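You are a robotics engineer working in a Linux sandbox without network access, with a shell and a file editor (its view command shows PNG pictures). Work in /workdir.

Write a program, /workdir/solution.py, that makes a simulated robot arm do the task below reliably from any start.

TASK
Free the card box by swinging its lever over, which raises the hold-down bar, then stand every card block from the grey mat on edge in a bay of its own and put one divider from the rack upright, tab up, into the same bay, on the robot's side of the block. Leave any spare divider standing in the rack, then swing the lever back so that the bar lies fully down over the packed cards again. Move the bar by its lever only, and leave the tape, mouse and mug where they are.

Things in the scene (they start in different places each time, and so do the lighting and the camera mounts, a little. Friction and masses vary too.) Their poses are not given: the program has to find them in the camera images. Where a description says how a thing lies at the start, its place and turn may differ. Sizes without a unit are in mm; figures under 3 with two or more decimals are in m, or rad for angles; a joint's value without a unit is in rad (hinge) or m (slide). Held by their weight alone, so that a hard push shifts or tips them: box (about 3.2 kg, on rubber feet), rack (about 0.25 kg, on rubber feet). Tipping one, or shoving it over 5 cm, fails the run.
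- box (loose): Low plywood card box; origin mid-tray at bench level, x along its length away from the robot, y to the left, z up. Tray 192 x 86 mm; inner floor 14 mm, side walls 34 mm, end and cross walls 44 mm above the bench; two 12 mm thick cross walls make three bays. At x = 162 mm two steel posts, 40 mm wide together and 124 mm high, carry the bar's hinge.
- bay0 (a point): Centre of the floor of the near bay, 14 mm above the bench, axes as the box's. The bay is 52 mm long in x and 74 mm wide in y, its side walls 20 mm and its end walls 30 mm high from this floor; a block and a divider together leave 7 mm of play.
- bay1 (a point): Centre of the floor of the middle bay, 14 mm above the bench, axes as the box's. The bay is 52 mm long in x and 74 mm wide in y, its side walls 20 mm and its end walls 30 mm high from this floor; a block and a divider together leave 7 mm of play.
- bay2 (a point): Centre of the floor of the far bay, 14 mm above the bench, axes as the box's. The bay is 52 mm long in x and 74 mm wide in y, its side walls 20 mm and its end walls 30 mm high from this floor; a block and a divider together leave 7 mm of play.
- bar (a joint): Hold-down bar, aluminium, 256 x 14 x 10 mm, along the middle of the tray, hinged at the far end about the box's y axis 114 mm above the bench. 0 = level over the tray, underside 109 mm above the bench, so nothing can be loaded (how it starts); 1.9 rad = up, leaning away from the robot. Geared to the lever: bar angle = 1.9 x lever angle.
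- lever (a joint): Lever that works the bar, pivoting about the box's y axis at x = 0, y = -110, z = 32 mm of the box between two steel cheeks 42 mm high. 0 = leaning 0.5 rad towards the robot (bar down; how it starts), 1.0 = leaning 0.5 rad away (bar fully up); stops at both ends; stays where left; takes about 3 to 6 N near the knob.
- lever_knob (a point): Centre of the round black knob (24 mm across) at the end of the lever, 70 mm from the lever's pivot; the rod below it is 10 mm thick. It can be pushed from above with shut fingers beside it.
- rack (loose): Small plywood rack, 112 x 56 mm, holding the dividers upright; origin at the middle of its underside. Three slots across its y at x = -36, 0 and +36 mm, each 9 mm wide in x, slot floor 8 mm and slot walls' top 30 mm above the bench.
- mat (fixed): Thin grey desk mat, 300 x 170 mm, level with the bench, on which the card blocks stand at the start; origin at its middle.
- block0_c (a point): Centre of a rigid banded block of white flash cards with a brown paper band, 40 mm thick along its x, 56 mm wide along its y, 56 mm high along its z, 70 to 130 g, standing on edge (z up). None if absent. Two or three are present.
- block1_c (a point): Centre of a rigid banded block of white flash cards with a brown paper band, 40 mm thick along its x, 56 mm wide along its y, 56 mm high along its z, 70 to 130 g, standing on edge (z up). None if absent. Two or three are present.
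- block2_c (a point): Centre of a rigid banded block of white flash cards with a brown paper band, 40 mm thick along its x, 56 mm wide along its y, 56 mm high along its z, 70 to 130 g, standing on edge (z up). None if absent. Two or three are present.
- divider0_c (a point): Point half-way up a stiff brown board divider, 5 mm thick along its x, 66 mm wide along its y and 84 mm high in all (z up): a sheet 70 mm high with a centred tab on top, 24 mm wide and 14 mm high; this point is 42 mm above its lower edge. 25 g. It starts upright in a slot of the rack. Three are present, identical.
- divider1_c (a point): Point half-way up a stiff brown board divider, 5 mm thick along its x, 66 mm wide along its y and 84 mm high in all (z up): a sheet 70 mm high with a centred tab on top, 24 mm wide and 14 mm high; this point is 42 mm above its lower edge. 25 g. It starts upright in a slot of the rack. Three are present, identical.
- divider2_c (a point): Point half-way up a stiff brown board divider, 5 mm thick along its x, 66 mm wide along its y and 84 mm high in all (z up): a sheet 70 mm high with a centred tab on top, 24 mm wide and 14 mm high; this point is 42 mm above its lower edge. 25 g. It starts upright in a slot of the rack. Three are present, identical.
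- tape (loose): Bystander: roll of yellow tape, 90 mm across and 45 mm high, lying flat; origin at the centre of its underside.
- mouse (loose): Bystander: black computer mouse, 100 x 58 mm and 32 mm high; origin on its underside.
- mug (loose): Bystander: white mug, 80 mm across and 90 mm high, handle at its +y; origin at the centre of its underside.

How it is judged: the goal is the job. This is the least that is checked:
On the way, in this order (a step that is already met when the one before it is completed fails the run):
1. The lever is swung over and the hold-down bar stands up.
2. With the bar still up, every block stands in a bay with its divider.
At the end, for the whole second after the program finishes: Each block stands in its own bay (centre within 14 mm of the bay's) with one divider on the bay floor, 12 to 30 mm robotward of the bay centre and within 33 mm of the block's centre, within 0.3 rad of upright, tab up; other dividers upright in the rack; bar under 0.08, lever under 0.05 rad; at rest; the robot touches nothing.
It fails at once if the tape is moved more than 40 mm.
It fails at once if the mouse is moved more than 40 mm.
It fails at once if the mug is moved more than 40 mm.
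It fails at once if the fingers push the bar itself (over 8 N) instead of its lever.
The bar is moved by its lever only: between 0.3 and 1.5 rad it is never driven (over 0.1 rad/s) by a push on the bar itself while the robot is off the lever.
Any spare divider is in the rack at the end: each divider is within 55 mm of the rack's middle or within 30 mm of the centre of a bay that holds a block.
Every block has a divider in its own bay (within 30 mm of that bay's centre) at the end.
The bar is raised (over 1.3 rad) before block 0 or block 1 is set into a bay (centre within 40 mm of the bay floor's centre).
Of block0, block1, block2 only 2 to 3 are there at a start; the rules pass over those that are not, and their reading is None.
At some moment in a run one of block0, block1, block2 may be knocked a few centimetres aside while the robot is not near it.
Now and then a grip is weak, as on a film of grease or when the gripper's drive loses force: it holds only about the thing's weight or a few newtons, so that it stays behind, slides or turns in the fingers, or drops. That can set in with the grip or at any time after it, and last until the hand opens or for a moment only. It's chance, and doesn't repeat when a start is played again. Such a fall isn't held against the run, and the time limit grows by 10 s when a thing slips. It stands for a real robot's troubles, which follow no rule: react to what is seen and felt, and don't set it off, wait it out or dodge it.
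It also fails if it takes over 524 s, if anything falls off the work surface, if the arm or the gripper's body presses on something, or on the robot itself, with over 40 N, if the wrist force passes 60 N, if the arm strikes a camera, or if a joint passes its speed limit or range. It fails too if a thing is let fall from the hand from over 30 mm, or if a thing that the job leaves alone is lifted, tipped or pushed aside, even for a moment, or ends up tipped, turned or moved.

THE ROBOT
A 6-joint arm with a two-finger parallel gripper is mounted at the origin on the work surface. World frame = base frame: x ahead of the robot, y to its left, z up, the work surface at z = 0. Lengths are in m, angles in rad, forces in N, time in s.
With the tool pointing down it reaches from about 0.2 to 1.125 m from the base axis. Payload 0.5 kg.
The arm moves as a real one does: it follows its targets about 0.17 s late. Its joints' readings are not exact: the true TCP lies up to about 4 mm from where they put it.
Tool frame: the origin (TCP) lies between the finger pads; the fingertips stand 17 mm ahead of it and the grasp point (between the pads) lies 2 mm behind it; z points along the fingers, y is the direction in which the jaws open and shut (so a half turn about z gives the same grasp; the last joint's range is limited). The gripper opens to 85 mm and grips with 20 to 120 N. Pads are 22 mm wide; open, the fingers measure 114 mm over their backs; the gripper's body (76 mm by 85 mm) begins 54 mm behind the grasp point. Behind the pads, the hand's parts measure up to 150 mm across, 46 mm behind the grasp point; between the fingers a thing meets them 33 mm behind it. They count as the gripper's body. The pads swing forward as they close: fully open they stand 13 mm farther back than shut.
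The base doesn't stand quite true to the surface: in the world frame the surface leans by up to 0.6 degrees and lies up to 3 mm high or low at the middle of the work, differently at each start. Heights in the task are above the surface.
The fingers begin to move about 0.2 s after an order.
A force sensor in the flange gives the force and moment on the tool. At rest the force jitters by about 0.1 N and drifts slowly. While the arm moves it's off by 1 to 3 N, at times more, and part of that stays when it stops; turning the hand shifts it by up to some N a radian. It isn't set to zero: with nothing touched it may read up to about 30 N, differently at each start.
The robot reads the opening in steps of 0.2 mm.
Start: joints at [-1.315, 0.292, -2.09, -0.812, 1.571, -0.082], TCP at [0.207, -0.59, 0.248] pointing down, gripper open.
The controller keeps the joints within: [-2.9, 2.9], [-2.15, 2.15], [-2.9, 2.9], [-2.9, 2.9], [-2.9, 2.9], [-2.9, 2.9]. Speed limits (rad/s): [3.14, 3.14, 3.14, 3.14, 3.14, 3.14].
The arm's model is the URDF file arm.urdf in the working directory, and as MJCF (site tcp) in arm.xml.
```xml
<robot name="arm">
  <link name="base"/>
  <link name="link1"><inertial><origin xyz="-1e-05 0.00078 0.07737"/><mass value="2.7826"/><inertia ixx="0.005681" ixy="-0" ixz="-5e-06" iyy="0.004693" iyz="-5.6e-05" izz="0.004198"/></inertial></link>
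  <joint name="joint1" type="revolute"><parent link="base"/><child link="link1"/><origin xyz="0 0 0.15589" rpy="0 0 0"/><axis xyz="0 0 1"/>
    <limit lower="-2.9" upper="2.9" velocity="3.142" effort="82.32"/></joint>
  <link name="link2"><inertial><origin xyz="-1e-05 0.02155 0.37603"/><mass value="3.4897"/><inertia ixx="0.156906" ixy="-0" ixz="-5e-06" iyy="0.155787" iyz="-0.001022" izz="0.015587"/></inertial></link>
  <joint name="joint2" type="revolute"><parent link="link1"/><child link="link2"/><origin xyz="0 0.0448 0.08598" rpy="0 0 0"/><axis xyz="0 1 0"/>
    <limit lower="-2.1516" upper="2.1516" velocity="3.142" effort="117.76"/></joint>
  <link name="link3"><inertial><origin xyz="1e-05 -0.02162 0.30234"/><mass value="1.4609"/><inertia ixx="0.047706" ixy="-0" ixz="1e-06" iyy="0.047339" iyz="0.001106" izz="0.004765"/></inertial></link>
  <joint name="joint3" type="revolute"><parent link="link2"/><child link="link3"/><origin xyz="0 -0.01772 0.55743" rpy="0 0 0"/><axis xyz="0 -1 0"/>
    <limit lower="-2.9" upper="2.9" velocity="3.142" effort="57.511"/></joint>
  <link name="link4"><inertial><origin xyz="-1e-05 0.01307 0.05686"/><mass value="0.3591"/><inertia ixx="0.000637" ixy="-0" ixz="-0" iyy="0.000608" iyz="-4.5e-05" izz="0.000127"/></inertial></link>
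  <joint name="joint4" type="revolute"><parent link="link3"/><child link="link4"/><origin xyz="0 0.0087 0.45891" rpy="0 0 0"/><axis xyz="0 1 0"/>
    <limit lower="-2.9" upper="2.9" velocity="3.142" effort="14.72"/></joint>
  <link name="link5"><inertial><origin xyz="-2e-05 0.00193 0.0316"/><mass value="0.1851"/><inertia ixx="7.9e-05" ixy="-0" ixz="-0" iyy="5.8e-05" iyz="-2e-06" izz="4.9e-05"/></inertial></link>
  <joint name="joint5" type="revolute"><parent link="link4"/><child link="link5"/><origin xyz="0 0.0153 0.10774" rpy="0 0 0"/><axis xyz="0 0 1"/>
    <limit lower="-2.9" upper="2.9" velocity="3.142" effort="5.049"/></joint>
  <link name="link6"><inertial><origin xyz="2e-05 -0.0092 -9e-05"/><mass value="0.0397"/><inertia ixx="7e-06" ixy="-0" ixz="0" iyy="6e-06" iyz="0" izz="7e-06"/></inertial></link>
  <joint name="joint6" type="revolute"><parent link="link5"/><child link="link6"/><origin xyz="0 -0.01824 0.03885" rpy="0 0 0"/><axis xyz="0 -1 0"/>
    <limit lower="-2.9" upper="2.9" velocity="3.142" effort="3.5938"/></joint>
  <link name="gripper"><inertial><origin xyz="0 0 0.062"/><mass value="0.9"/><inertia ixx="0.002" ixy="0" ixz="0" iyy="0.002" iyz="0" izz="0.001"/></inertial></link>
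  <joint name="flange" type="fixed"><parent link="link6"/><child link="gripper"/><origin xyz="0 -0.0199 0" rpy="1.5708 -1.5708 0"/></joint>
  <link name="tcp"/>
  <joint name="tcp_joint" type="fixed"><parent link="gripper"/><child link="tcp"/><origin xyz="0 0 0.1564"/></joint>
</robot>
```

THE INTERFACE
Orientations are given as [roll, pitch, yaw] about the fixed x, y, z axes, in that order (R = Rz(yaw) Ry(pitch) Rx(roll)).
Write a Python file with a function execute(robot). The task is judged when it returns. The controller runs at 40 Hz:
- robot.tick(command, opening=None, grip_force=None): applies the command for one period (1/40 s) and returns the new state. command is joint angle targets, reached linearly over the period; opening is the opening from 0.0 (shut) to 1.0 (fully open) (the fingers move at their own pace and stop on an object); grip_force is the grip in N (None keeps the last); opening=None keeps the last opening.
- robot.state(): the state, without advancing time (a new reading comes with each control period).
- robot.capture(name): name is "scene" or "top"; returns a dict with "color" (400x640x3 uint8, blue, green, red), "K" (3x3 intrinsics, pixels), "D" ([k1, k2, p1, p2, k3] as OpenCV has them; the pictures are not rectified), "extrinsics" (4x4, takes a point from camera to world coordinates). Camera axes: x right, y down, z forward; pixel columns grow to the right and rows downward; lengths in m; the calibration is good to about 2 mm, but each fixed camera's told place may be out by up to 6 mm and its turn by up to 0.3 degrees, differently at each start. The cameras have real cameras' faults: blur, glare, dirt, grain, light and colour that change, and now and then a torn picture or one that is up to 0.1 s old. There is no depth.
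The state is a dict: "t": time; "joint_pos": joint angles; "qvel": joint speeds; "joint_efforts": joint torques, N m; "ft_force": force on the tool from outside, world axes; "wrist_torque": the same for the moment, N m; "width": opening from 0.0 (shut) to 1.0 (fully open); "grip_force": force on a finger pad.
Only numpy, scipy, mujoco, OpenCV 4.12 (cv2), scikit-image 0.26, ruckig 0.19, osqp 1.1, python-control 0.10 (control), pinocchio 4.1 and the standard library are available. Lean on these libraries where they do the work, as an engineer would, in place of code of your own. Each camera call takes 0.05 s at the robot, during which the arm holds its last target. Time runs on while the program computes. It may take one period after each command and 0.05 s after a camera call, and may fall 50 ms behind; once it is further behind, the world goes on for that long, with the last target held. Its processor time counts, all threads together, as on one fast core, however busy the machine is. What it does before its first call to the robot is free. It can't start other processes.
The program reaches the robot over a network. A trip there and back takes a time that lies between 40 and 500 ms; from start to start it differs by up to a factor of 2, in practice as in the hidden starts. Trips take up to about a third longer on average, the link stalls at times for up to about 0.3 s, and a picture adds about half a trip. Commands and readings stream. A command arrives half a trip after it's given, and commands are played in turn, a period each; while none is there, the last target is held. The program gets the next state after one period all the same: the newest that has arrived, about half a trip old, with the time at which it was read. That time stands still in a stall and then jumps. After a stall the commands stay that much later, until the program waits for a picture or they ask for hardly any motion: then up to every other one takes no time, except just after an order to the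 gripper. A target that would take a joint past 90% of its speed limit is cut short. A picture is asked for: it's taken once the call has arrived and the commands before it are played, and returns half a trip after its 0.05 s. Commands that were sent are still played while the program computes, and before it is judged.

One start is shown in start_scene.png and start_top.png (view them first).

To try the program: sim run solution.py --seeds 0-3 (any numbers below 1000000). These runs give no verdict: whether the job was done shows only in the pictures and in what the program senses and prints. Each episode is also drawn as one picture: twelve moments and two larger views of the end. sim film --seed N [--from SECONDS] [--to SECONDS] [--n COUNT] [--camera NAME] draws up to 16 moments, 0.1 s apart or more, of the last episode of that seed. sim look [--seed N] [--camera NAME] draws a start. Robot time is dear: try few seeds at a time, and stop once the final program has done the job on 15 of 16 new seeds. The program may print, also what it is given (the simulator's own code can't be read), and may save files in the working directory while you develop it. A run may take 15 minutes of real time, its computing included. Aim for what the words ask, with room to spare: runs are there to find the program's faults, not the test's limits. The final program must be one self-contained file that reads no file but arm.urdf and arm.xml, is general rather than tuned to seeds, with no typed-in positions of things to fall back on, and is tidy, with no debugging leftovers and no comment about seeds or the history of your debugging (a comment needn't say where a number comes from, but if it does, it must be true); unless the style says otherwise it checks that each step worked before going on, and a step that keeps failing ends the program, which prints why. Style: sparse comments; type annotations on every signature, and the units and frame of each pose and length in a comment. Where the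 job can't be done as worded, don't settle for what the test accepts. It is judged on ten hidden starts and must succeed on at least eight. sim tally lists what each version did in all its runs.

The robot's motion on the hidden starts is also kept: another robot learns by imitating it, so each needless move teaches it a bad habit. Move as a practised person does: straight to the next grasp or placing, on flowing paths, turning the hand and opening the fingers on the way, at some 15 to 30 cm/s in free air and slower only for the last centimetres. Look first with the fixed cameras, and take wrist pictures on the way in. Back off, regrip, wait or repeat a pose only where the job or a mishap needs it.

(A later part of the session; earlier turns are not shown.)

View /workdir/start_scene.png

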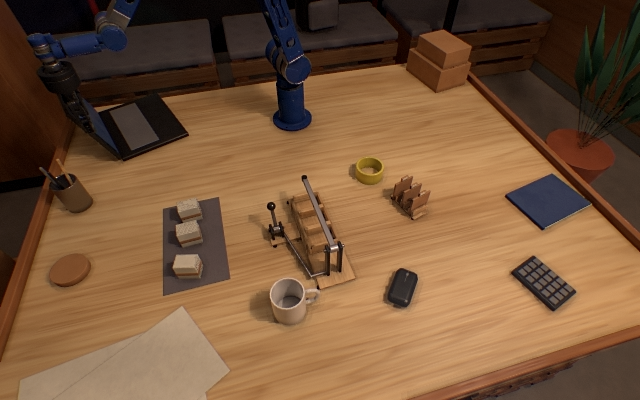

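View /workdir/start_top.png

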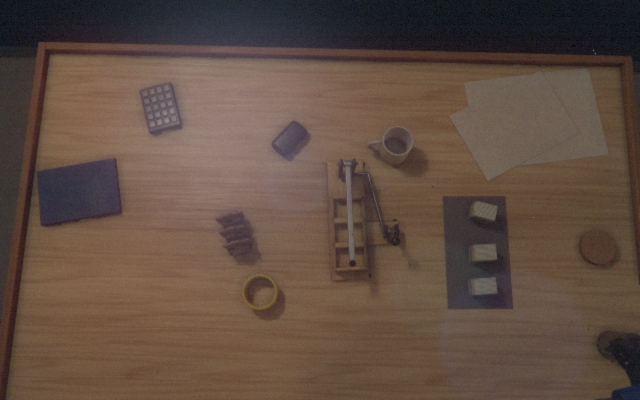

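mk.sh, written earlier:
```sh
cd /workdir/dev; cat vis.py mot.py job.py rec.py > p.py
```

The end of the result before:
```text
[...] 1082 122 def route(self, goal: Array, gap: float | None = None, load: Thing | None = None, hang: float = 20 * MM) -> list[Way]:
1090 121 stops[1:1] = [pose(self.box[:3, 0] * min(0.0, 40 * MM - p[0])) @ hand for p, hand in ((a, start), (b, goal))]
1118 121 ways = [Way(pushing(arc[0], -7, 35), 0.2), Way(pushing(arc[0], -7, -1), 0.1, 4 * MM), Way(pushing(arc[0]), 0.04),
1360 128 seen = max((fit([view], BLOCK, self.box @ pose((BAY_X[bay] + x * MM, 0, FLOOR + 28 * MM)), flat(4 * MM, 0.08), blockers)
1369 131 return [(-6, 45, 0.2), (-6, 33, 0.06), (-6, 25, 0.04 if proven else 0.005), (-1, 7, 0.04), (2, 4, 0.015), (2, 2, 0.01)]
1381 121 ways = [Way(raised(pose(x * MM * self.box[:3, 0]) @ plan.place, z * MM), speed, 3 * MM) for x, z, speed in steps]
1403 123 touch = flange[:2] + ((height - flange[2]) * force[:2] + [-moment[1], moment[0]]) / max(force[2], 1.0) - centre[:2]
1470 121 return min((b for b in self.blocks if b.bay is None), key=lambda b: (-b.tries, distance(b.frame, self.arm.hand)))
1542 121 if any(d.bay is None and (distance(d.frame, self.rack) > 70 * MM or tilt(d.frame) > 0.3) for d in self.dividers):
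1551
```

```bash
cd /workdir/dev; cat > e.py <<'E'
from ed import F
v=F('vis.py')
v.sub('''                    responses[twice] = np.pad(-math.cos(twice) * tensor[height][0] - math.sin(twice) * tensor[height][1], pad)
''','''                    straight, diagonal = tensor[height]
                    responses[twice] = np.pad(-math.cos(twice) * straight - math.sin(twice) * diagonal, pad)
''')
v.sub('''    return [np.array([GRID_X[i], GRID_Y[j]]) for i, j in summits(np.where(allowed, field, -np.inf), count, int(3 * sigma))]''','''    cells = summits(np.where(allowed, field, -np.inf), count, int(3 * sigma))
    return [np.array([GRID_X[i], GRID_Y[j]]) for i, j in cells]''')
v.sub("the mug with its handle and the tape by their rims, and dark things like the mouse.","the mug and the tape by their rims, and dark things like the mouse.")
v.sub("0, 0, 0] + scatter * rng.normal(0, [0.06] * 3 + [2.0] * 3)","0, 0, 0]\n        data.qvel[:] += scatter * rng.normal(0, [0.06] * 3 + [2.0] * 3)")
v.sub("def flat(xy","def flat(xy")
v.sub("BAR = [cuboid","# Each in its own frame, in mm; POSTS and TRAY in the box frame.\nBAR = [cuboid")
v.sub("PIECE = 16 * MM","PIECE = 16 * MM  # length of the pieces into which edges are cut")
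v.sub("CELL = 3 * MM","CELL = 3 * MM  # of the search grid")
v.sub("BOX_LINES = {","# Level edges for `search`, in mm in each thing's own frame.\nBOX_LINES = {")
v.sub('''def raised(frame: Array, metres: float) -> Array:
''','''def raised(frame: Array, metres: float) -> Array:
    """Move a pose straight up."""
''')
v.sub("def area(frame: Array, x: tuple[float, float], y: tuple[float, float])","def area(frame: Array, x: Span, y: Span)")
v.sub('''cv2.INTER_CUBIC,
                           borderMode''','''cv2.INTER_CUBIC, borderMode''')
v.sub("# A pose is a 4x4 matrix in m that takes a thing's own frame to the world frame.","# A pose is a 4x4 matrix in m that takes a thing's own frame to the frame named, by default the cameras' (see align).")
v.sub("# A pose is a 4x4 matrix in m that takes a thing's own frame to the frame named, by default the cameras' (see align).","# A pose is a 4x4 matrix in m. Unless another frame is named, poses and points are in the world frame until `align`\n# has run, and then in the bench frame: the world frame, tilted and lifted so that the bench is z = 0.")
v.save()
m=F('mot.py')
m.sub('''        chunks += [np.linspace(here, entry, count)[1:], (1 - t) ** 2 * entry + 2 * t * (1 - t) * nodes[i + 1] + t * t * leave]
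''','''        corner = (1 - t) ** 2 * entry + 2 * t * (1 - t) * nodes[i + 1] + t * t * leave
        chunks += [np.linspace(here, entry, count)[1:], corner]
''')
m.between("    bend = np.linalg","    room = 2",'''    direction = np.diff(points, axis=0) / step[:, None]
    bend = np.linalg.norm(np.diff(direction, axis=0), axis=1) / np.maximum(step[1:], 0.5 * MM)
    cruise = np.array([way.speed for way in ways])[owner[1:-1]]
    limit = np.r_[0, np.minimum(cruise ** 2, ACCELERATION / (bend + 1e-6)), 0]
''')
m.sub('np.interp(ticks, times, column), np.ones(5) / 5, "valid") for column in points.T','np.interp(ticks, times, axis), np.ones(5) / 5, "valid") for axis in points.T')
m.sub("STROKE = 85 * MM","STROKE = 85 * MM  # of the jaws")
m.save()
j=F('job.py')
j.sub("# Poses from here on are in the bench frame: the world frame, tilted and lifted so that the bench is z = 0.","# Poses from here on are in m in the bench frame; the offsets given to `shifted` are in mm along a pose's own axes.")
j.sub("LEVER_GAP = 60 * MM","LEVER_GAP = 60 * MM  # of the jaws around the knob").sub("WRIST_RADIUS = 42 * MM","WRIST_RADIUS = 42 * MM  # kept free around the wrist's joints")
j.sub('''                found = [f for f in find_blocks([view], allowed, blockers, 5, tipped=True) if self.fits_in(block, f.frame)]
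                seen = max([seen, *found], key''','''                found = find_blocks([view], allowed, blockers, 5, tipped=True)
                seen = max([seen, *(f for f in found if self.fits_in(block, f.frame))], key''')
j.sub('''        fits = [refined(guess, 400) for guess in guesses + falls(thing.solid, mishap.frame, mishap.velocity, others, 90)]
''','''        guesses += falls(thing.solid, mishap.frame, mishap.velocity, others, 90)
        fits = [refined(guess, 400) for guess in guesses]
''')
j.sub("apply(frame, [[x, y, -5.5 * MM] for x in (-20 * MM, 20 * MM) for y in np.linspace(-24, 24, 9) * MM])","apply(frame, np.array([[x, y, -5.5] for x in (-20, 20) for y in range(-24, 25, 6)]) * MM)")
j.sub("load: Thing | None = None, hang: float","load: Thing | None = None,\n              hang: float")
j.sub("@ hand for p, hand in ((a, start), (b, goal))]","@ hand\n                          for p, hand in ((a, start), (b, goal))]  # round the posts and the bar")
j.sub("0.1, 4 * MM), Way(pushing(arc[0]), 0.04),\n                *(Way(pushing(lever), 0.07) for lever in arc[1:-1]), Way(pushing(target, -2), 0.05),\n                Way(","0.1, 4 * MM),\n                Way(pushing(arc[0]), 0.04), *(Way(pushing(lever), 0.07) for lever in arc[1:-1]),\n                Way(pushing(target, -2), 0.05), Way(")
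j.between("        seen = max((fit([view], BLOCK, self.box @ pose((BAY_X","        face = local",'''        guesses = [self.box @ pose((BAY_X[bay] + x * MM, 0, FLOOR + 28 * MM)) for x in (-4, 5)]
        seen = max((fit([view], BLOCK, g, flat(4 * MM, 0.08), blockers) for g in guesses), key=lambda f: f.score)
''')
j.sub("0.04 if proven else 0.005), (-1, 7","0.04 if proven else 0.005),\n                    (-1, 7")
j.sub("z * MM), speed, 3 * MM) for x, z, speed in steps]","z * MM), speed, 3 * MM)\n                for x, z, speed in steps]")
j.sub('''        touch = flange[:2] + ((height - flange[2]) * force[:2] + [-moment[1], moment[0]]) / max(force[2], 1.0) - centre[:2]
''','''        lever_arm = ((height - flange[2]) * force[:2] + [-moment[1], moment[0]]) / max(force[2], 1.0)
        touch = flange[:2] + lever_arm - centre[:2]  # m from the thing's centre, box axes
''')
j.sub('''        return min((b for b in self.blocks if b.bay is None), key=lambda b''','''        waiting = [block for block in self.blocks if block.bay is None]
        return min(waiting, key=lambda b''')
j.sub('''        if any(d.bay is None and (distance(d.frame, self.rack) > 70 * MM or tilt(d.frame) > 0.3) for d in self.dividers):''','''        spares = [d.frame for d in self.dividers if d.bay is None]
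        if any(distance(frame, self.rack) > 70 * MM or tilt(frame) > 0.3 for frame in spares):''')
j.save()
E
python e.py; python build.py; sh mk.sh; cd ..; sim run solution.py --seeds 100-103
```

```text
unused execute
unused annotations
unused __call__
1568
seed 100: ran (92.95 s, 2.26 s of it while the program computed)
  peaks (forces smoothed over 0.04 s; joint_speed as a share of its limit): {'wrist_N': 12.97, 'joint_speed': 0.59}
  printed:
    A block has moved by 41 mm.
    The grip on a divider is weak; gripping again.
    The box is packed and closed.
seed 101: ran (95.35 s, 2.57 s of it while the program computed)
  peaks (forces smoothed over 0.04 s; joint_speed as a share of its limit): {'wrist_N': 13.87, 'joint_speed': 0.54}
  printed:
    The grip on a block is weak; gripping again.
    A block has moved by 97 mm.
    A block has moved by 135 mm.
    The box is packed and closed.
seed 102: ran (69.7 s, 1.95 s of it while the program computed)
  peaks (forces smoothed over 0.04 s; joint_speed as a share of its limit): {'wrist_N': 14.48, 'joint_speed': 0.59}
  printed:
    A block has moved by 52 mm.
    The box is packed and closed.
seed 103: ran (148.88 s, 20.12 s of it while the program computed)
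  peaks (forces smoothed over 0.04 s; joint_speed as a share of its limit): {'wrist_N': 8.56, 'joint_speed': 0.59}
  printed:
    A block has moved by 155 mm.
    A block has moved by 177 mm.
    Looking for a block.
    Looking for a block.
    Looking for a block.
    Looking for a block.
    Looking for a block.
    Looking for a block.
    Looking for a block.
    Looking for a block.
    Stopped: a block is still not in its bay after 8 tries
seed 100 drawn, picture: /workdir/pics/film_50_100.png
seed 101 drawn, picture: /workdir/pics/film_50_101.png
seed 102 drawn, picture: /workdir/pics/film_50_102.png
seed 103 drawn, picture: /workdir/pics/film_50_103.png
4 run
```

View /workdir/pics/film_50_103.png

View /workdir/pics/film_50_101.png

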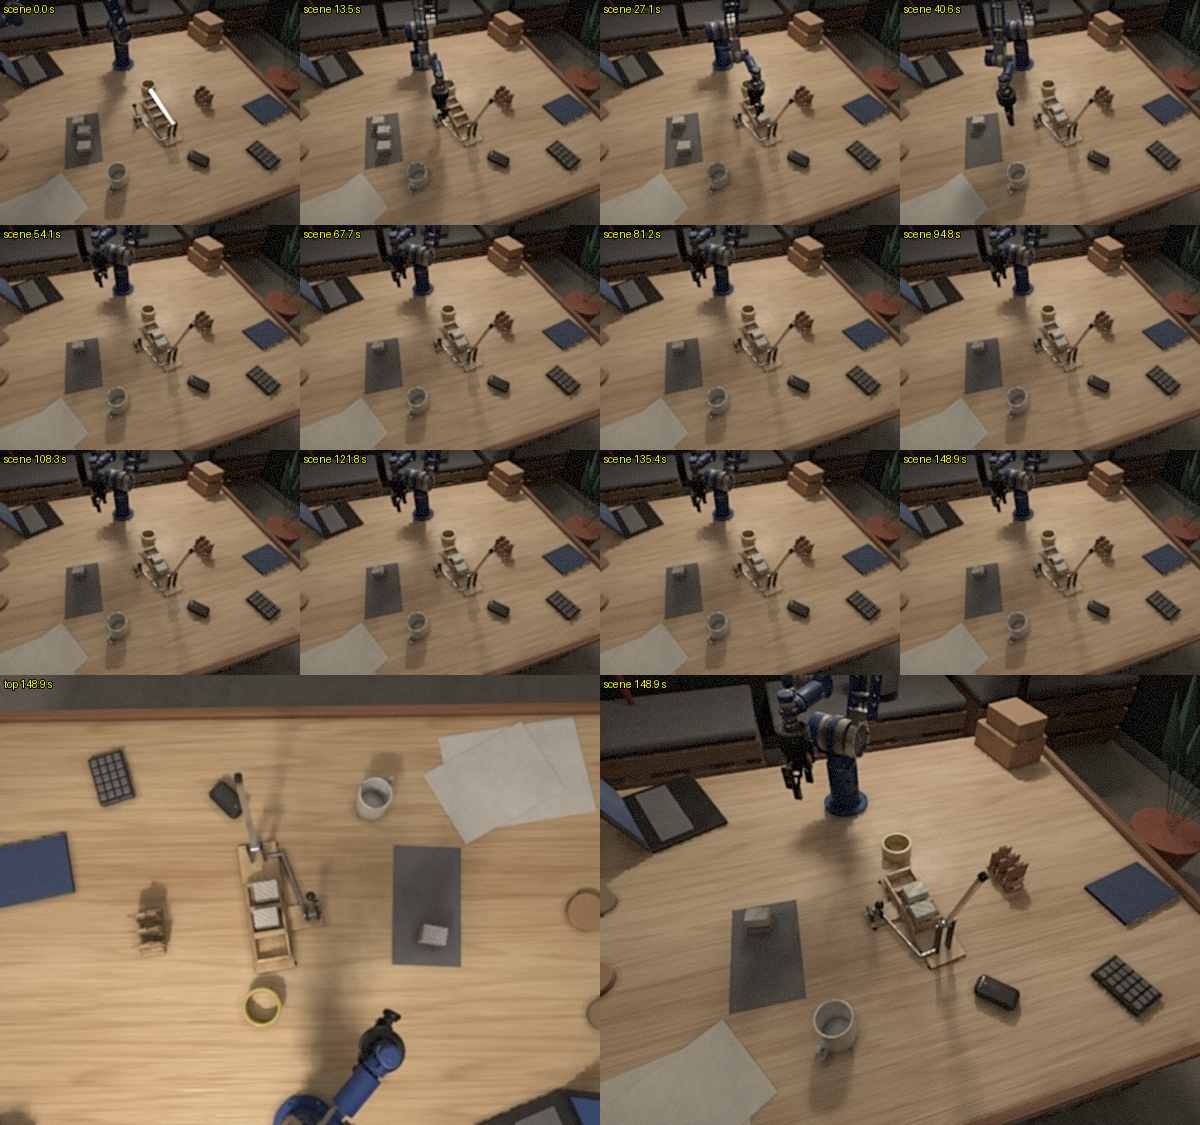

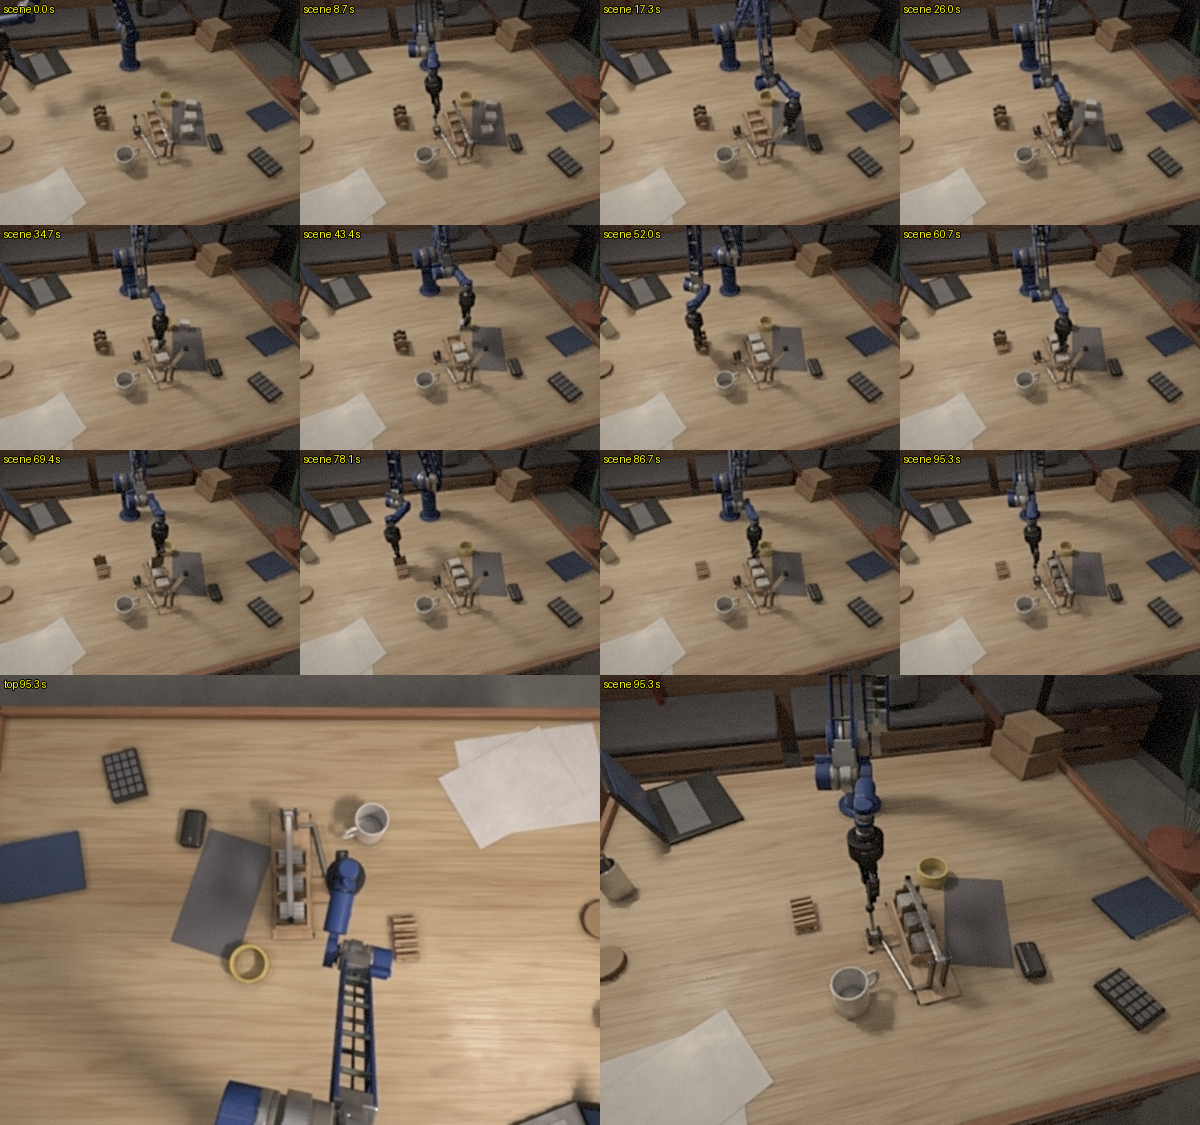

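```bash
cd /workdir; sim run dev/p.py --seeds 103 | sed 's/array//g' | head -50; sim run dev/p.py --seeds 101 | grep -v "held\|inspect"
```

```text
seed 103: ran (148.18 s, 19.77 s of it while the program computed)
  peaks (forces smoothed over 0.04 s; joint_speed as a share of its limit): {'wrist_N': 8.68, 'joint_speed': 0.59}
  printed:
    3.5 survey [0.57, 0.61, 0.93, 1.17, 0.51] [1.0, 0.89, 0.77, 0.17]
    8.5 hand 1.03 [-0.5  2.3  0.6]
    14.7 lever 0.996 18.3 0.42
    14.7 track 0.71 26 0.2
    14.7 track 0.59 24 0.0
    14.7 track 0.51 10 0.6
    16.8 grip block 39.2 22
    21.1   held block 13.1 23 [-0.   0.7 -1.2] 0.0
    21.1   held block 14.7 25 [ 0.   1.  -1.5] -0.016
    24.7   lower [-4.7 -1.3  1.9] [-0.6 -0.5  2.5]
    28.6 track 0.59 23 0.4
    28.6 track 0.16 10 0.3
    28.8  refound 0.67 23 154.7
    A block has moved by 155 mm.
    30.9 grip block 39.2 22
    35.2   held block 13.9 24 [ 0.   0.3 -0.5] -0.003
    35.2   held block 15.6 24 [-0.   0.6 -1. ] -0.025
    37.5   lower [-4.8 -1.3  2.2] [-0.7 -0.   2.5]
    41.3 track 0.0 23 0.6
    41.5  refound 0.44 28 177.0
    A block has moved by 177 mm.
    42.3 PLAN False [ 124.4 -506.9   28. ] False False 0.79 0.79 0.068 [-2.2 -0.  20.2]
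    46.6 grip block 0.0 0
    Looking for a block.
    53.2 find block [1.3, 0.5, 0.5, 0.4, 0.4, 17.6] 0.28 55 [ 174.1 -530.1   20. ] [-100.    0.    0.]
    54.2 PLAN False [ 124.4 -506.9   28. ] False False 0.79 0.79 0.068 [-2.2 -0.  20.2]
    59.6 grip block 0.0 0
    Looking for a block.
    66.0 find block [1.4, 1.3, 0.9, 0.5, 0.5, 17.6] 0.28 55 [ 174.1 -530.1   20. ] [-100.    0.   -0.]
    67.1 PLAN False [ 124.4 -506.9   28. ] False False 0.79 0.79 0.068 [-2.2 -0.  20.2]
    72.9 grip block 0.0 0
    Looking for a block.
    79.5 find block [1.1, 1.1, 0.7, 0.5, 0.7, 17.7] 0.28 55 [ 174.  -530.1   20. ] [-100.    0.    0.]
    80.3 PLAN False [ 124.4 -506.9   28. ] False False 0.79 0.79 0.068 [-2.2  0.  20.2]
    86.1 grip block 0.0 0
    Looking for a block.
    92.8 find block [1.2, 1.0, 0.8, 0.4, 0.7, 18.2] 0.28 55 [ 174.  -530.1   20. ] [-100.    0.    0.]
    93.7 PLAN False [ 124.4 -506.9   28. ] False False 0.79 0.79 0.068 [-2.2  0.  20.2]
    99.4 grip block 0.0 0
    Looking for a block.
    106.1 find block [1.4, 1.2, 1.0, 0.4, 0.3, 18.1] 0.28 55 [ 174.1 -530.1   20. ] [-100.    0.    0.]
    106.8 PLAN False [ 124.4 -506.9   28. ] False False 0.79 0.79 0.068 [-2.2  0.  20.2]
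    112.6 grip block 0.0 0
    Looking for a block.
    119.5 find block [1.4, 1.1, 1.0, 0.8, 0.5, 18.0] 0.28 55 [ 173.9 -530.1   20. ] [-100.    0.    0.]
    120.5 PLAN False [ 124.4 -506.9   28. ] False False 0.79 0.79 0.068 [-2.2 -0.  20.2]
    126.3 grip block 0.0 0
seed 101: ran (94.12 s, 3.16 s of it while the program computed)
  peaks (forces smoothed over 0.04 s; joint_speed as a share of its limit): {'wrist_N': 13.28, 'joint_speed': 0.54}
  printed:
    3.6 survey [0.53, 0.64, 0.72, 0.99, 0.79] [1.0, 1.0, 0.95, 0.18]
    8.4 hand 0.99 [ 0.6  3.4 -1.3]
    14.3 lever 0.998 11.6 0.32
    14.3 track 0.0 0 0.0
    14.3 track 0.54 6 0.3
    14.3 track 0.69 15 0.3
    16.5 grip block 39.2 24
    23.1   lower [-7.   0.2  2.6] [-1.7 -0.1  2.4]
    26.0 track 0.62 15 3.4
    26.2  refound 0.97 19 96.8
    A block has moved by 97 mm.
    26.2 track 0.92 17 0.5
    28.3 grip block 39.2 22
    33.8   lower [-7.3 -0.6  1.8] [-1.6 -0.3  1.6]
    36.6 track -0.01 20 0.5
    36.9  refound 0.74 22 134.8
    A block has moved by 135 mm.
    39.4 grip block 39.4 22
    45.0   lower [-6.3  1.4  2. ] [-2.1 -0.1  2.4]
    50.3 grip divider 4.2 26
    54.1   rack 0.69 [-0.5 -0.4  0. ]
    54.1   block 0.76 18 -15.9 [69.  -0.4 42. ]
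    58.2   lower [ 0.1 -1.1  0.4] [-0.  -0.   0.6]
    62.2 grip divider 4.2 26
    66.0   rack 0.61 [0.  1.2 0. ]
    66.0   block 0.74 15 -14.8 [ 5.7 -0.9 42. ]
    70.1   lower [-0.5  0.3 -0.2] [-0.  -0.1  0.5]
    74.1 grip divider 4.2 26
    The grip on a divider is weak; gripping again.
    74.5 WEAK 0.010970717527253662
    76.6 grip divider 4.2 26
    80.1   rack 0.55 [-0.  -0.7  0. ]
    80.1   block 0.58 15 -14.1 [-58.   -1.1  42. ]
    84.3   lower [ 0.7 -1.  -0.9] [-0.1 -0.   0.6]
    92.3 lever 0.0 42.8 0.85
    The box is packed and closed.
    id b8677d
    forces 11s:10 12s:9 16s:10 23s:9 34s:15 39s:10 45s:8
    WEAKLOG at 74.3 after order 1.18 grip [2.9 0.9 0.8 0.8] for 0.66 gap 5.0
seed 101 drawn, picture: /workdir/pics/film_52_101.png
1 run
```

```bash
cd /workdir/dev; ls -t data | head -3; cat > t23.py <<'E'
from pl import *
from p import *
ims=[]
for h in sys.argv[1:]:
  T,C,D=pickle.load(open(f'dev/data/r_{h}.pkl','rb'))
  Ls=[L for L in D['looks'] if L['names']==['scene'] and 'held' not in L][1:4]
  c0=np.mean([f[:3,3] for n,f,b in D['looks'][0]['things'] if n=='block'],0)
  for L in [dict(D['looks'][0],i=0)]+Ls:
        c=C[L['i']][2]; v=View(c,D['cams'][0])
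        ims.append(crop(c,v,[(BLOCK,f) for n,f,b in L['things'] if n=='block' and b is None],c0,78,3))
sheet(ims[:16],4)
E
OMP_NUM_THREADS=1 python t23.py $(ls -t data | head -2 | sed 's/r_//;s/.pkl//')
```

View /tmp/m.png

```text
r_b8677d.pkl
r_b70998.pkl
r_299822.pkl
```

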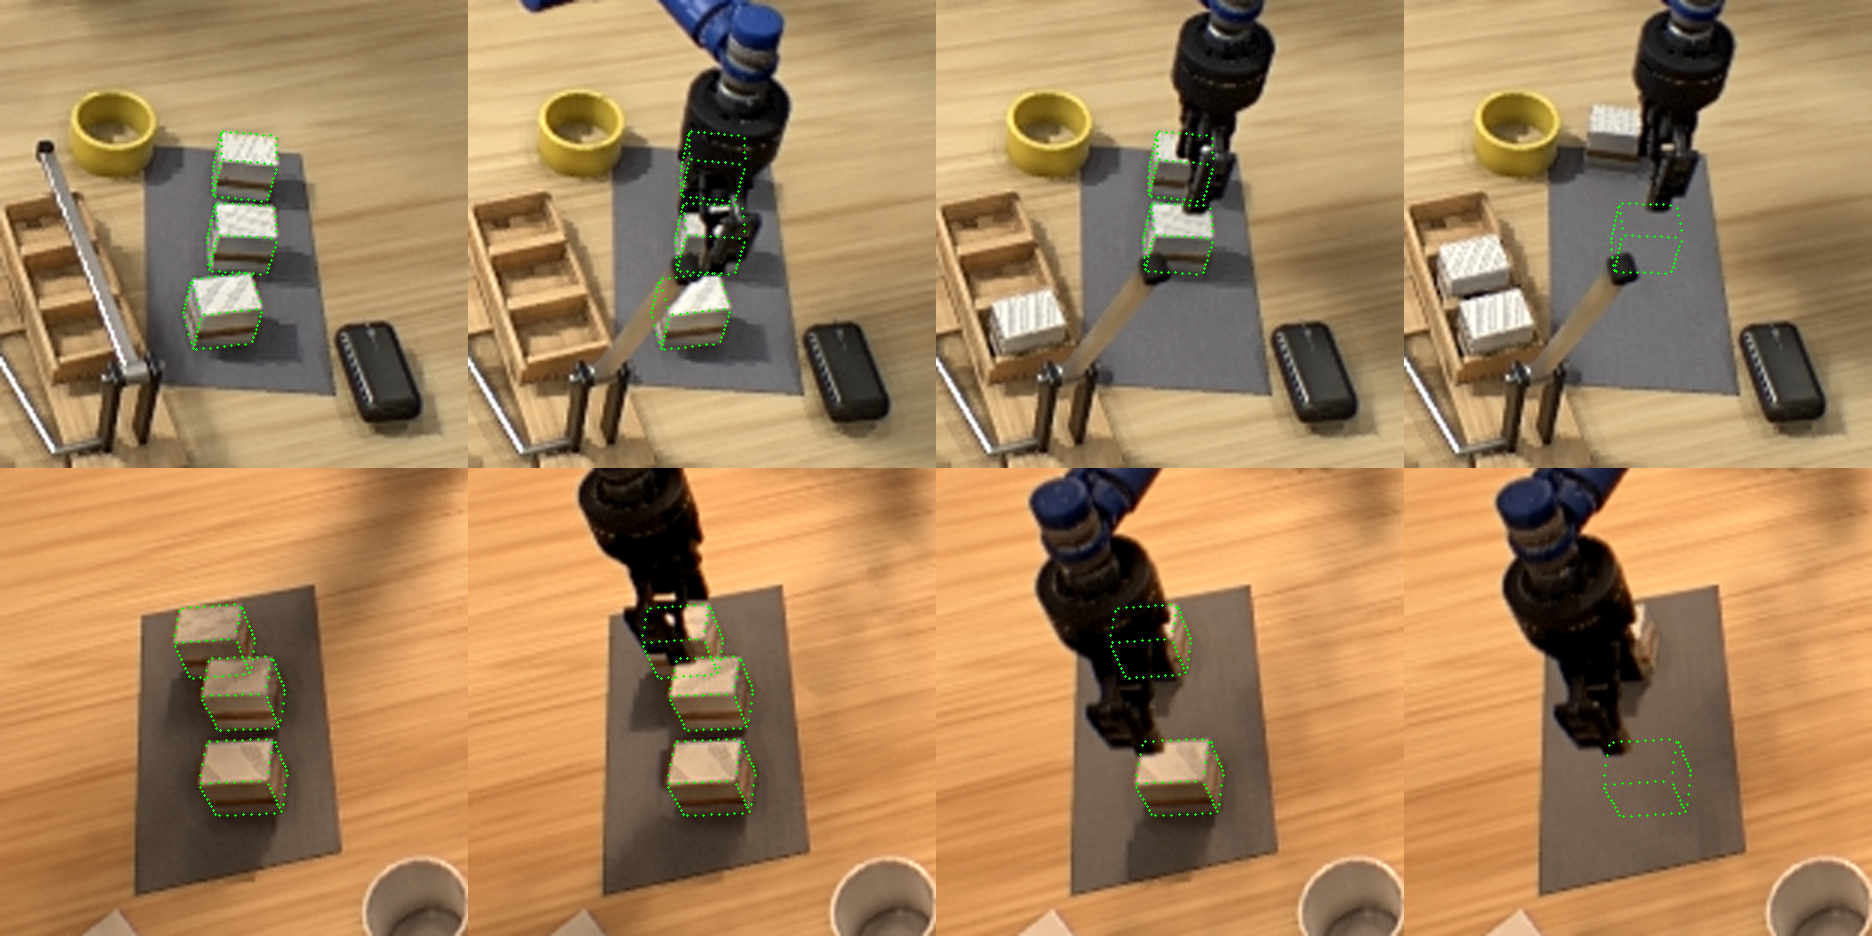

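```bash
cd /workdir/dev; cat > e.py <<'E'
from ed import F
j=F('job.py')
j.between("class Dropped(","    @property\n    def is_block",'''class Dropped(Exception):
    """A thing has to be looked for: it was last at this pose and velocity (m/s).

    `trust` weighs the chance that it is where it is taken to be.
    """

    def __init__(self, frame: Array, velocity: Sequence[float] = (0, 0, 0), trust: float = 1.0) -> None:
        self.frame, self.velocity, self.trust = frame, np.array(velocity, float), trust


@dataclass(eq=False)
class Thing:
    name: str  # "block" or "divider"
    frame: Array  # its pose as now known
    bay: int | None = None  # once it is stowed
    tries: int = 0

    def __post_init__(self) -> None:
        self.home = self.frame  # its pose in the first pictures

''')
j.sub("TRIES = 8\n","TRIES = 8\nLIKELY, UNLIKELY = 2.2, 0.3  # see Dropped\n")
j.between("        stayed = fit(views","        value, best = max",'''        ranked = [(self.likeness(thing, new, f, blockers), f) for f in fits]
        for frame, trust in ((thing.frame, mishap.trust), (thing.home, min(mishap.trust + 0.5, 1.0))):
            pictures = views if distance(frame, thing.home) < 15 * MM else new
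            spread = flat(2 * MM, 0.04) if replace(thing, frame=frame).on_bench else (2 * MM,) * 3 + (0.04,) * 3
            stayed = fit(pictures, thing.solid, frame, spread, blockers)
            ranked.append((trust * self.likeness(thing, pictures, stayed, blockers), stayed))
''')
j.sub("min(mishap.trust + 0.5, 1.0)","0.8")
j.sub("            raise Dropped(thing.frame)\n        self.exit = [Way(raised(arm.hand, 6","            raise Dropped(thing.frame, trust=UNLIKELY)\n        self.exit = [Way(raised(arm.hand, 6")
j.sub("raise Dropped(aim)","raise Dropped(aim, trust=LIKELY)")
j.sub("                raise Dropped(thing.frame)\n","                raise Dropped(thing.frame, trust=LIKELY)\n")
j.sub("self.find(thing, Dropped(thing.frame))","self.find(thing, Dropped(thing.frame, trust=LIKELY))")
j.sub("return Dropped(shift @ thing.frame)","return Dropped(shift @ thing.frame)")
j.sub('''        points = apply(frame, skin(thing.solid))
        others = self''','''        twins = self.blocks if thing.is_block else self.dividers
        if any(twin is not thing and distance(twin.frame, frame) < (34 if thing.is_block else 18) * MM for twin in twins):
            return False
        points = apply(frame, skin(thing.solid))
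        others = self''')
j.sub("if any(twin is not thing and distance(twin.frame, frame) < (34 if thing.is_block else 18) * MM for twin in twins):","apart = 34 * MM if thing.is_block else 18 * MM\n        if any(twin is not thing and distance(twin.frame, frame) < apart for twin in twins):")
j.sub("            if seen.seen < 8:\n","            if seen.seen < (8 if block is self.next_block() else 16):\n")
j.sub("(-150, 150), (-150, 150))\n                found","(-120, 120), (-120, 120))\n                found")
j.sub("if seen.quality < 0.42 or seen.seen < 14:","if seen.quality < 0.48 or seen.seen < 14:")
j.sub('''    def next_block(self) -> Thing:
''','''    def next_block(self) -> Thing:
        """The one nearest the robot, so that the hand hides none of the others from the scene camera."""
''')
j.sub("(-b.tries, distance(b.frame, self.arm.hand))","(-b.tries, b.frame[0, 3])")
j.save()
F('rec.py').sub("vel=mishap.velocity,","vel=mishap.velocity,trust=mishap.trust,").save()
s=F('t19.py'); s.sub("j.blocks=[t","\n    for t,(n,f,b) in zip(th,D['looks'][0]['things']): t.home=f\n    j.blocks=[t").sub("L['things']]; \n","L['things']]\n").sub("Dropped(F['frame'],F['vel'])","Dropped(F['frame'],F['vel'],F.get('trust',2.2 if distance(F['frame'],t.frame)<.001 else 1))").sub("for F in D.get('finds',[]):","for F in D.get('finds',[])[:4 if h!='b70998' else 1]:").save()
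E
python e.py; sh mk.sh; export OMP_NUM_THREADS=1; python t19.py db b70998 299822 12835f ac7335 e1a287| grep -v "tplan\|PLAN"
cat > t24.py <<'E'
from t19 import *
import glob
# replay track_blocks on every recorded pre-pick look
for h in ['b8677d','b70998']:
    T,C,D=pickle.load(open(f'dev/data/r_{h}.pkl','rb'))
    ks=[k for k,L in enumerate(D['looks']) if L['names']==['scene'] and 'held' not in L][1:3]
    for k in ks:
        L=D['looks'][k]; j,t,v,cs=job(h,dict(look=k,i=L['i'],k=0,card=[.3,.3])); j.lever=1
        print(h,k,j.track_blocks(v[0]))
E
python t24.py
```

```text
b70998 block
    find block [1.3, 0.5, 0.5, 0.4, 0.4, 0.0, 9.0] 0.61 48 [ -97.4 -386.9   28. ] [  0.   0. 100.]
  t 2.3 [ -97.4 -386.9   28. ] [  0.   0. 100.]
299822 divider
    find divider [32.2, 8.7, 8.3, 8.0, 32.4, 8.6, 8.4, 8.3, 32.4, 8.6, 8.4, 8.3, 32.4, 8.6, 8.5, 8.1, 8.6, 8.4, 8.3, 32.6, 0.7, 0.6] 0.52 57 [-20.1  97.    2.5] [-100.    0.   -0.]
  t 4.5 [-20.1  97.    2.5] [-100.    0.   -0.]
299822 divider
    find divider [22.6, 7.8, 7.2, 6.9, 22.7, 7.9, 7.2, 6.9, 22.6, 7.8, 7.2, 7.0, 24.5, 7.8, 7.0, 6.9, 24.5, 7.8, 6.9, 6.9, 0.0, 0.6] 0.46 52 [ 32.2 140.6   2.5] [-100.   -0.   -0.]
  t 3.5 [ 32.2 140.6   2.5] [-100.   -0.   -0.]
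12835f divider
    find divider [16.6, 4.2, 4.9, 4.7, 2.8, 2.7, 2.0, 2.5, 4.7, 4.7, 17.4, 4.2, 4.7, 15.1, 4.1, 4.9, 4.1, 4.7, 4.7, 14.9, 2.7, 2.2] 0.38 60 [132.1 146.5   2.5] [-100.   -0.   -0.]
  t 4.4 [132.1 146.5   2.5] [-100.   -0.   -0.]
12835f divider
    find divider [15.6, 2.4, 4.4, 2.4, 12.0, 2.4, 4.5, 2.4, 16.0, 2.4, 4.4, 2.3, 12.1, 2.5, 4.3, 2.4, 15.5, 2.4, 4.3, 2.3, 33.5, 2.8] 0.33 57 [122.  152.6   2.5] [-100.    0.    0.]
  t 3.7 [122.  152.6   2.5] [-100.    0.    0.]
12835f divider
    find divider [16.9, 3.3, 4.4, 3.6, 16.9, 3.3, 4.4, 3.5, 16.9, 3.3, 4.4, 3.6, 14.8, 3.2, 4.4, 3.6, 17.0, 3.3, 4.4, 3.5, 32.1, 2.8] 0.33 57 [117.1 158.4   2.5] [-100.    0.    0.]
  t 3.7 [117.1 158.4   2.5] [-100.    0.    0.]
12835f divider
    find divider [14.7, 11.3, 6.4, 9.7, 14.7, 11.3, 5.7, 9.9, 14.7, 11.3, 6.3, 9.8, 14.7, 11.4, 5.7, 9.8, 14.8, 11.3, 6.4, 9.8, 25.1, 2.5] 0.48 38 [ 21.8 146.9  42. ] [  0.   0. 100.]
  t 4.0 [ 21.8 146.9  42. ] [  0.   0. 100.]
ac7335 divider
    find divider [23.2, 9.5, 10.9, 5.8, 11.0, 5.8, 23.3, 9.5, 5.1, 10.9, 5.7, 23.1, 5.7, 23.3, 5.0, 9.1, 2.3, 0.7, 0.4, 1.0, 7.6, 6.0] 0.42 56 [-55.8 267.1   2.5] [-100.    0.    0.]
  t 5.5 [-55.8 267.1   2.5] [-100.    0.    0.]
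ac7335 divider
    find divider [8.4, 4.8, 0.0, 3.9, 0.0, 0.0, 0.0, 0.0, 8.8, 4.7, 0.0, 1.7, 8.6, 7.5, 4.3, 7.9, 7.9, 3.5, 0.0, 4.9, 11.0, 8.2] 0.46 32 [42.  -2.3 58.5] [ -2.  -4. 100.]
  t 4.0 [42.  -2.3 58.5] [-1.7 -3.7 99.9]
ac7335 divider
    find divider [8.4, 2.4, 2.6, 2.9, 2.6, 2.8, 10.4, 2.5, 2.6, 2.9, 8.5, 2.5, 2.6, 2.9, 8.2, 2.5, 2.6, 3.0, 8.1, 2.5, 0.0, 4.3] 0.34 62 [ 52.7 146.9   2.5] [-100.   -0.   -0.]
  t 4.0 [ 52.7 146.9   2.5] [-100.   -0.   -0.]
ac7335 divider
    find divider [11.5, 9.3, 0.0, 11.3, 8.1, 4.8, 0.0, 3.9, 0.0, 0.0, 0.0, 0.0, 4.7, 4.4, 0.0, 7.0, 7.6, 8.8, 6.9, 0.0, 20.7, 8.5] 0.5 35 [44.3  1.6 57.1] [ -6.   2. 100.]
  t 3.4 [44.3  1.6 57.1] [-5.5  1.7 99.8]
e1a287 divider
    find divider [28.2, 15.6, 22.9, 17.1, 11.3, 5.6, 0.0, 5.1, 10.2, 8.2, 11.1, 9.0, 7.7, 5.6, 0.0, 6.1, 3.5, 3.7, 3.4, 2.8, 7.4, 5.9] 0.69 49 [  37.4 -183.7   42. ] [  0.   0. 100.]
  t 5.2 [  37.4 -183.7   42. ] [  0.   0. 100.]
e1a287 divider
    find divider [32.5, 16.2, 25.0, 17.9, 32.5, 16.3, 24.8, 17.7, 11.0, 5.7, 0.0, 4.8, 9.8, 7.2, 0.0, 6.9, 8.4, 8.7, 0.0, 9.5, 2.2, 5.7] 0.76 49 [  22.7 -186.1   42. ] [  0.   0. 100.]
  t 3.9 [  22.7 -186.1   42. ] [  0.   0. 100.]
    track 0.0 0 0.0
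    track 0.54 6 0.1
    track 0.69 15 0.3
b8677d 2 None
    track 0.62 15 3.4
     refound 0.62 15 3.4
A block has moved by 3 mm.
    track 0.85 20 0.4
b8677d 4 None
    track 0.71 26 0.2
    track 0.59 24 0.0
    track 0.51 10 0.6
b70998 2 None
    track 0.59 23 0.4
    track 0.13 8 0.3
     refound 0.39 19 97.8
b70998 4 Thing(name='block', frame=array([[ 1. ,  0.2,  0. ,  0.4],
       [-0.2,  1. ,  0. , -0.3],
       [ 0. ,  0. ,  1. ,  0. ],
       [ 0. ,  0. ,  0. ,  1. ]]), bay=None, tries=0)
```

```bash
cd /workdir/dev; cat > e.py <<'E'
from ed import F
j=F('job.py')
j.sub("for frame, trust in ((thing.frame, mishap.trust), (thing.home, 0.8)):","for frame, trust in [(thing.frame, mishap.trust)] + [(thing.home, 1.0)] * thing.is_block:")
j.sub("UNLIKELY = 2.2, 0.3","UNLIKELY = 2.2, 0.5")
j.sub("(b.time - a.time))","(b.time - a.time), UNLIKELY)")
j.sub('''"""The thing's pose: lying somewhere near, caught on what it fell onto, or where it was."""''','''"""The thing's pose: lying somewhere near, caught on what it fell onto, or where it has been before."""''')
j.save()
E
python e.py; python build.py; sh mk.sh; cd ..; sim run dev/p.py --seeds 103-106 | grep -v "held\|inspect"
```

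```text
unused execute
unused annotations
unused __call__
unused __post_init__
1581
seed 103: ran (101.77 s, 2.84 s of it while the program computed)
  peaks (forces smoothed over 0.04 s; joint_speed as a share of its limit): {'wrist_N': 10.04, 'joint_speed': 0.59}
  printed:
    3.6 survey [0.57, 0.61, 0.93, 1.17, 0.51] [1.0, 0.89, 0.77, 0.17]
    8.5 hand 1.03 [-0.6  2.3  0.4]
    14.8 lever 0.996 18.3 0.42
    14.8 track 0.69 26 0.2
    14.8 track 0.68 26 0.2
    14.8 track 0.65 20 0.5
    16.9 grip block 39.2 21
    24.9   lower [-5.4 -1.   2.4] [-0.7 -0.4  2.3]
    28.7 track 0.73 26 0.2
    28.7 track -0.04 24 0.9
    28.9  refound 0.69 22 48.2
    A block has moved by 48 mm.
    31.2 grip block 39.2 22
    37.8   lower [-4.8 -0.9  1.4] [-0.7 -0.   2.6]
    41.7 track 0.6 23 0.4
    43.7 grip block 39.2 24
    50.3   lower [-4.5 -1.5  1.6] [-0.7  0.1  2.5]
    55.8 grip divider 4.2 25
    59.5   rack 0.45 [-2.5 -0.5  0. ]
    59.5   block 0.66 18 -16.5 [68.8 -0.3 42. ]
    65.2   lower [ 0.2  0.7 -0.5] [-0.   0.2  0.5]
    69.2 grip divider 4.2 26
    72.9   rack 0.46 [-2.4 -0.5  0. ]
    72.9   block 0.65 16 -17.3 [ 4.8  0.3 42. ]
    78.6   lower [ 0.1 -0.   0. ] [-0.1  0.1  0.6]
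    82.6 grip divider 4.2 24
    86.1   rack 0.43 [-2.2  1.4  0. ]
    86.1   block 0.55 16 -16.7 [-59.8  -1.1  42. ]
    91.8   lower [-0.6 -0.3 -0. ] [-0.1  0.1  0.5]
    99.9 lever 0.001 44.0 0.88
    The box is packed and closed.
    id b70998
    forces 11s:9 38s:10 99s:9
seed 104: ran (98.29 s, 2.71 s of it while the program computed)
  peaks (forces smoothed over 0.04 s; joint_speed as a share of its limit): {'wrist_N': 11.62, 'joint_speed': 0.6}
  printed:
    3.5 survey [0.8, 0.59, 0.88, 1.01, 0.51] [1.0, 0.96, 0.9, 0.2]
    8.2 hand 0.88 [ 0.8  2.8 -0.6]
    14.1 lever 0.996 25.0 0.77
    14.1 track 1.06 24 0.5
    14.1 track 0.78 26 0.2
    14.1 track 0.69 21 0.8
    16.2 grip block 39.4 20
    24.1   lower [-4.8 -0.5  1.7] [-0.1  0.1  2.4]
    27.5 track 0.93 24 0.4
    27.5 track 0.77 26 0.0
    29.5 grip block 39.2 21
    35.5   lower [-2.   1.8  0.9] [-0.   0.1  2.4]
    38.7 track 0.6 24 0.3
    40.7 grip block 39.2 24
    46.7   lower [-2.8  0.5  0.9] [ 0.1 -0.   2.6]
    52.5 grip divider 4.4 25
    56.7   rack 0.47 [-3.2  0.6  0. ]
    56.7   block 1.28 15 -14.2 [70.4  0.8 42. ]
    61.0   lower [-0.5  0.  -0.1] [ 0.  -0.4  0.4]
    65.4 grip divider 4.4 25
    The grip on a divider is weak; gripping again.
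    65.7 WEAK 0.005259646360652561
    67.7 grip divider 4.4 25
    71.7   rack 0.48 [-0.3 -0.3  0. ]
    71.7   block 1.32 10 -14.1 [ 6.3  0.6 42. ]
    75.8   lower [ 0.3 -0.  -0.2] [-0.1  0.   0.5]
    80.3 grip divider 4.4 25
    84.2   rack 0.44 [-3.3 -0.7  0. ]
    84.2   block 0.84 13 -16.1 [-59.6  -0.2  42. ]
    88.4   lower [-0.   0.4  0.4] [-0.1  0.1  0.5]
    96.4 lever 0.001 58.3 1.17
    The box is packed and closed.
    id 77c869
    forces 10s:9 17s:11 24s:8 30s:9 41s:9 95s:10
    WEAKLOG at 65.7 after order 1.1 grip [6.4 0.6 0.6 0.5] for 0.4 gap 5.0
seed 105: ran (10.64 s, 5.73 s of it while the program computed)
  peaks (forces smoothed over 0.04 s; joint_speed as a share of its limit): {'wrist_N': 0.06, 'joint_speed': 0.0}
  printed:
    3.1 survey [0.47, 0.75, 0.88, 1.38, 0.11] [1.0, 0.92, 0.89, 0.24]
    6.1 survey [0.47, 0.75, 0.89, 1.38, 0.1] [1.0, 0.93, 0.9, 0.25]
    9.1 survey [0.47, 0.74, 0.88, 1.37, 0.1] [1.0, 0.92, 0.89, 0.24]
    Stopped: the box, the mat, the rack and the blocks cannot all be made out
    id 661d38
    forces
seed 106: ran (70.78 s, 2.94 s of it while the program computed)
  peaks (forces smoothed over 0.04 s; joint_speed as a share of its limit): {'wrist_N': 11.85, 'joint_speed': 0.54}
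  printed:
    4.1 survey [0.64, 0.67, 0.89, 1.07, 0.57] [1.0, 0.96, 0.21]
    8.7 hand 0.78 [ 1.6 -2.5  0.9]
    14.7 lever 0.996 15.1 0.48
    14.7 track 0.8 26 0.1
    14.7 track 0.45 25 0.9
    16.8 grip block 39.2 22
    24.1   lower [-3.2  0.   1.5] [ 0.5 -1.   2.6]
    27.5 track 0.66 25 0.4
    29.6 grip block 39.2 21
    35.5   lower [-3.5  0.6  2.6] [ 0.3 -0.6  2.5]
    41.0 grip divider 4.2 25
    44.7   rack 0.57 [-3.4 -0.7  0. ]
    44.7   block 0.83 18 -15.5 [ 5.3 -0.5 42. ]
    48.8   lower [0.2 0.6 0.4] [-0.  -0.   0.5]
    52.9 grip divider 4.2 26
    56.7   rack 0.57 [-3.3 -0.1  0. ]
    56.7   block 0.52 15 -15.9 [-58.9   0.3  42. ]
    60.9   lower [ 0.8  0.4 -0. ] [-0.  -0.   0.5]
    69.0 lever 0.0 41.4 0.83
    The box is packed and closed.
    id 828440
    forces 11s:10 68s:11
seed 103 drawn, picture: /workdir/pics/film_56_103.png
seed 104 drawn, picture: /workdir/pics/film_56_104.png
seed 106 drawn, picture: /workdir/pics/film_56_106.png
4 run
```

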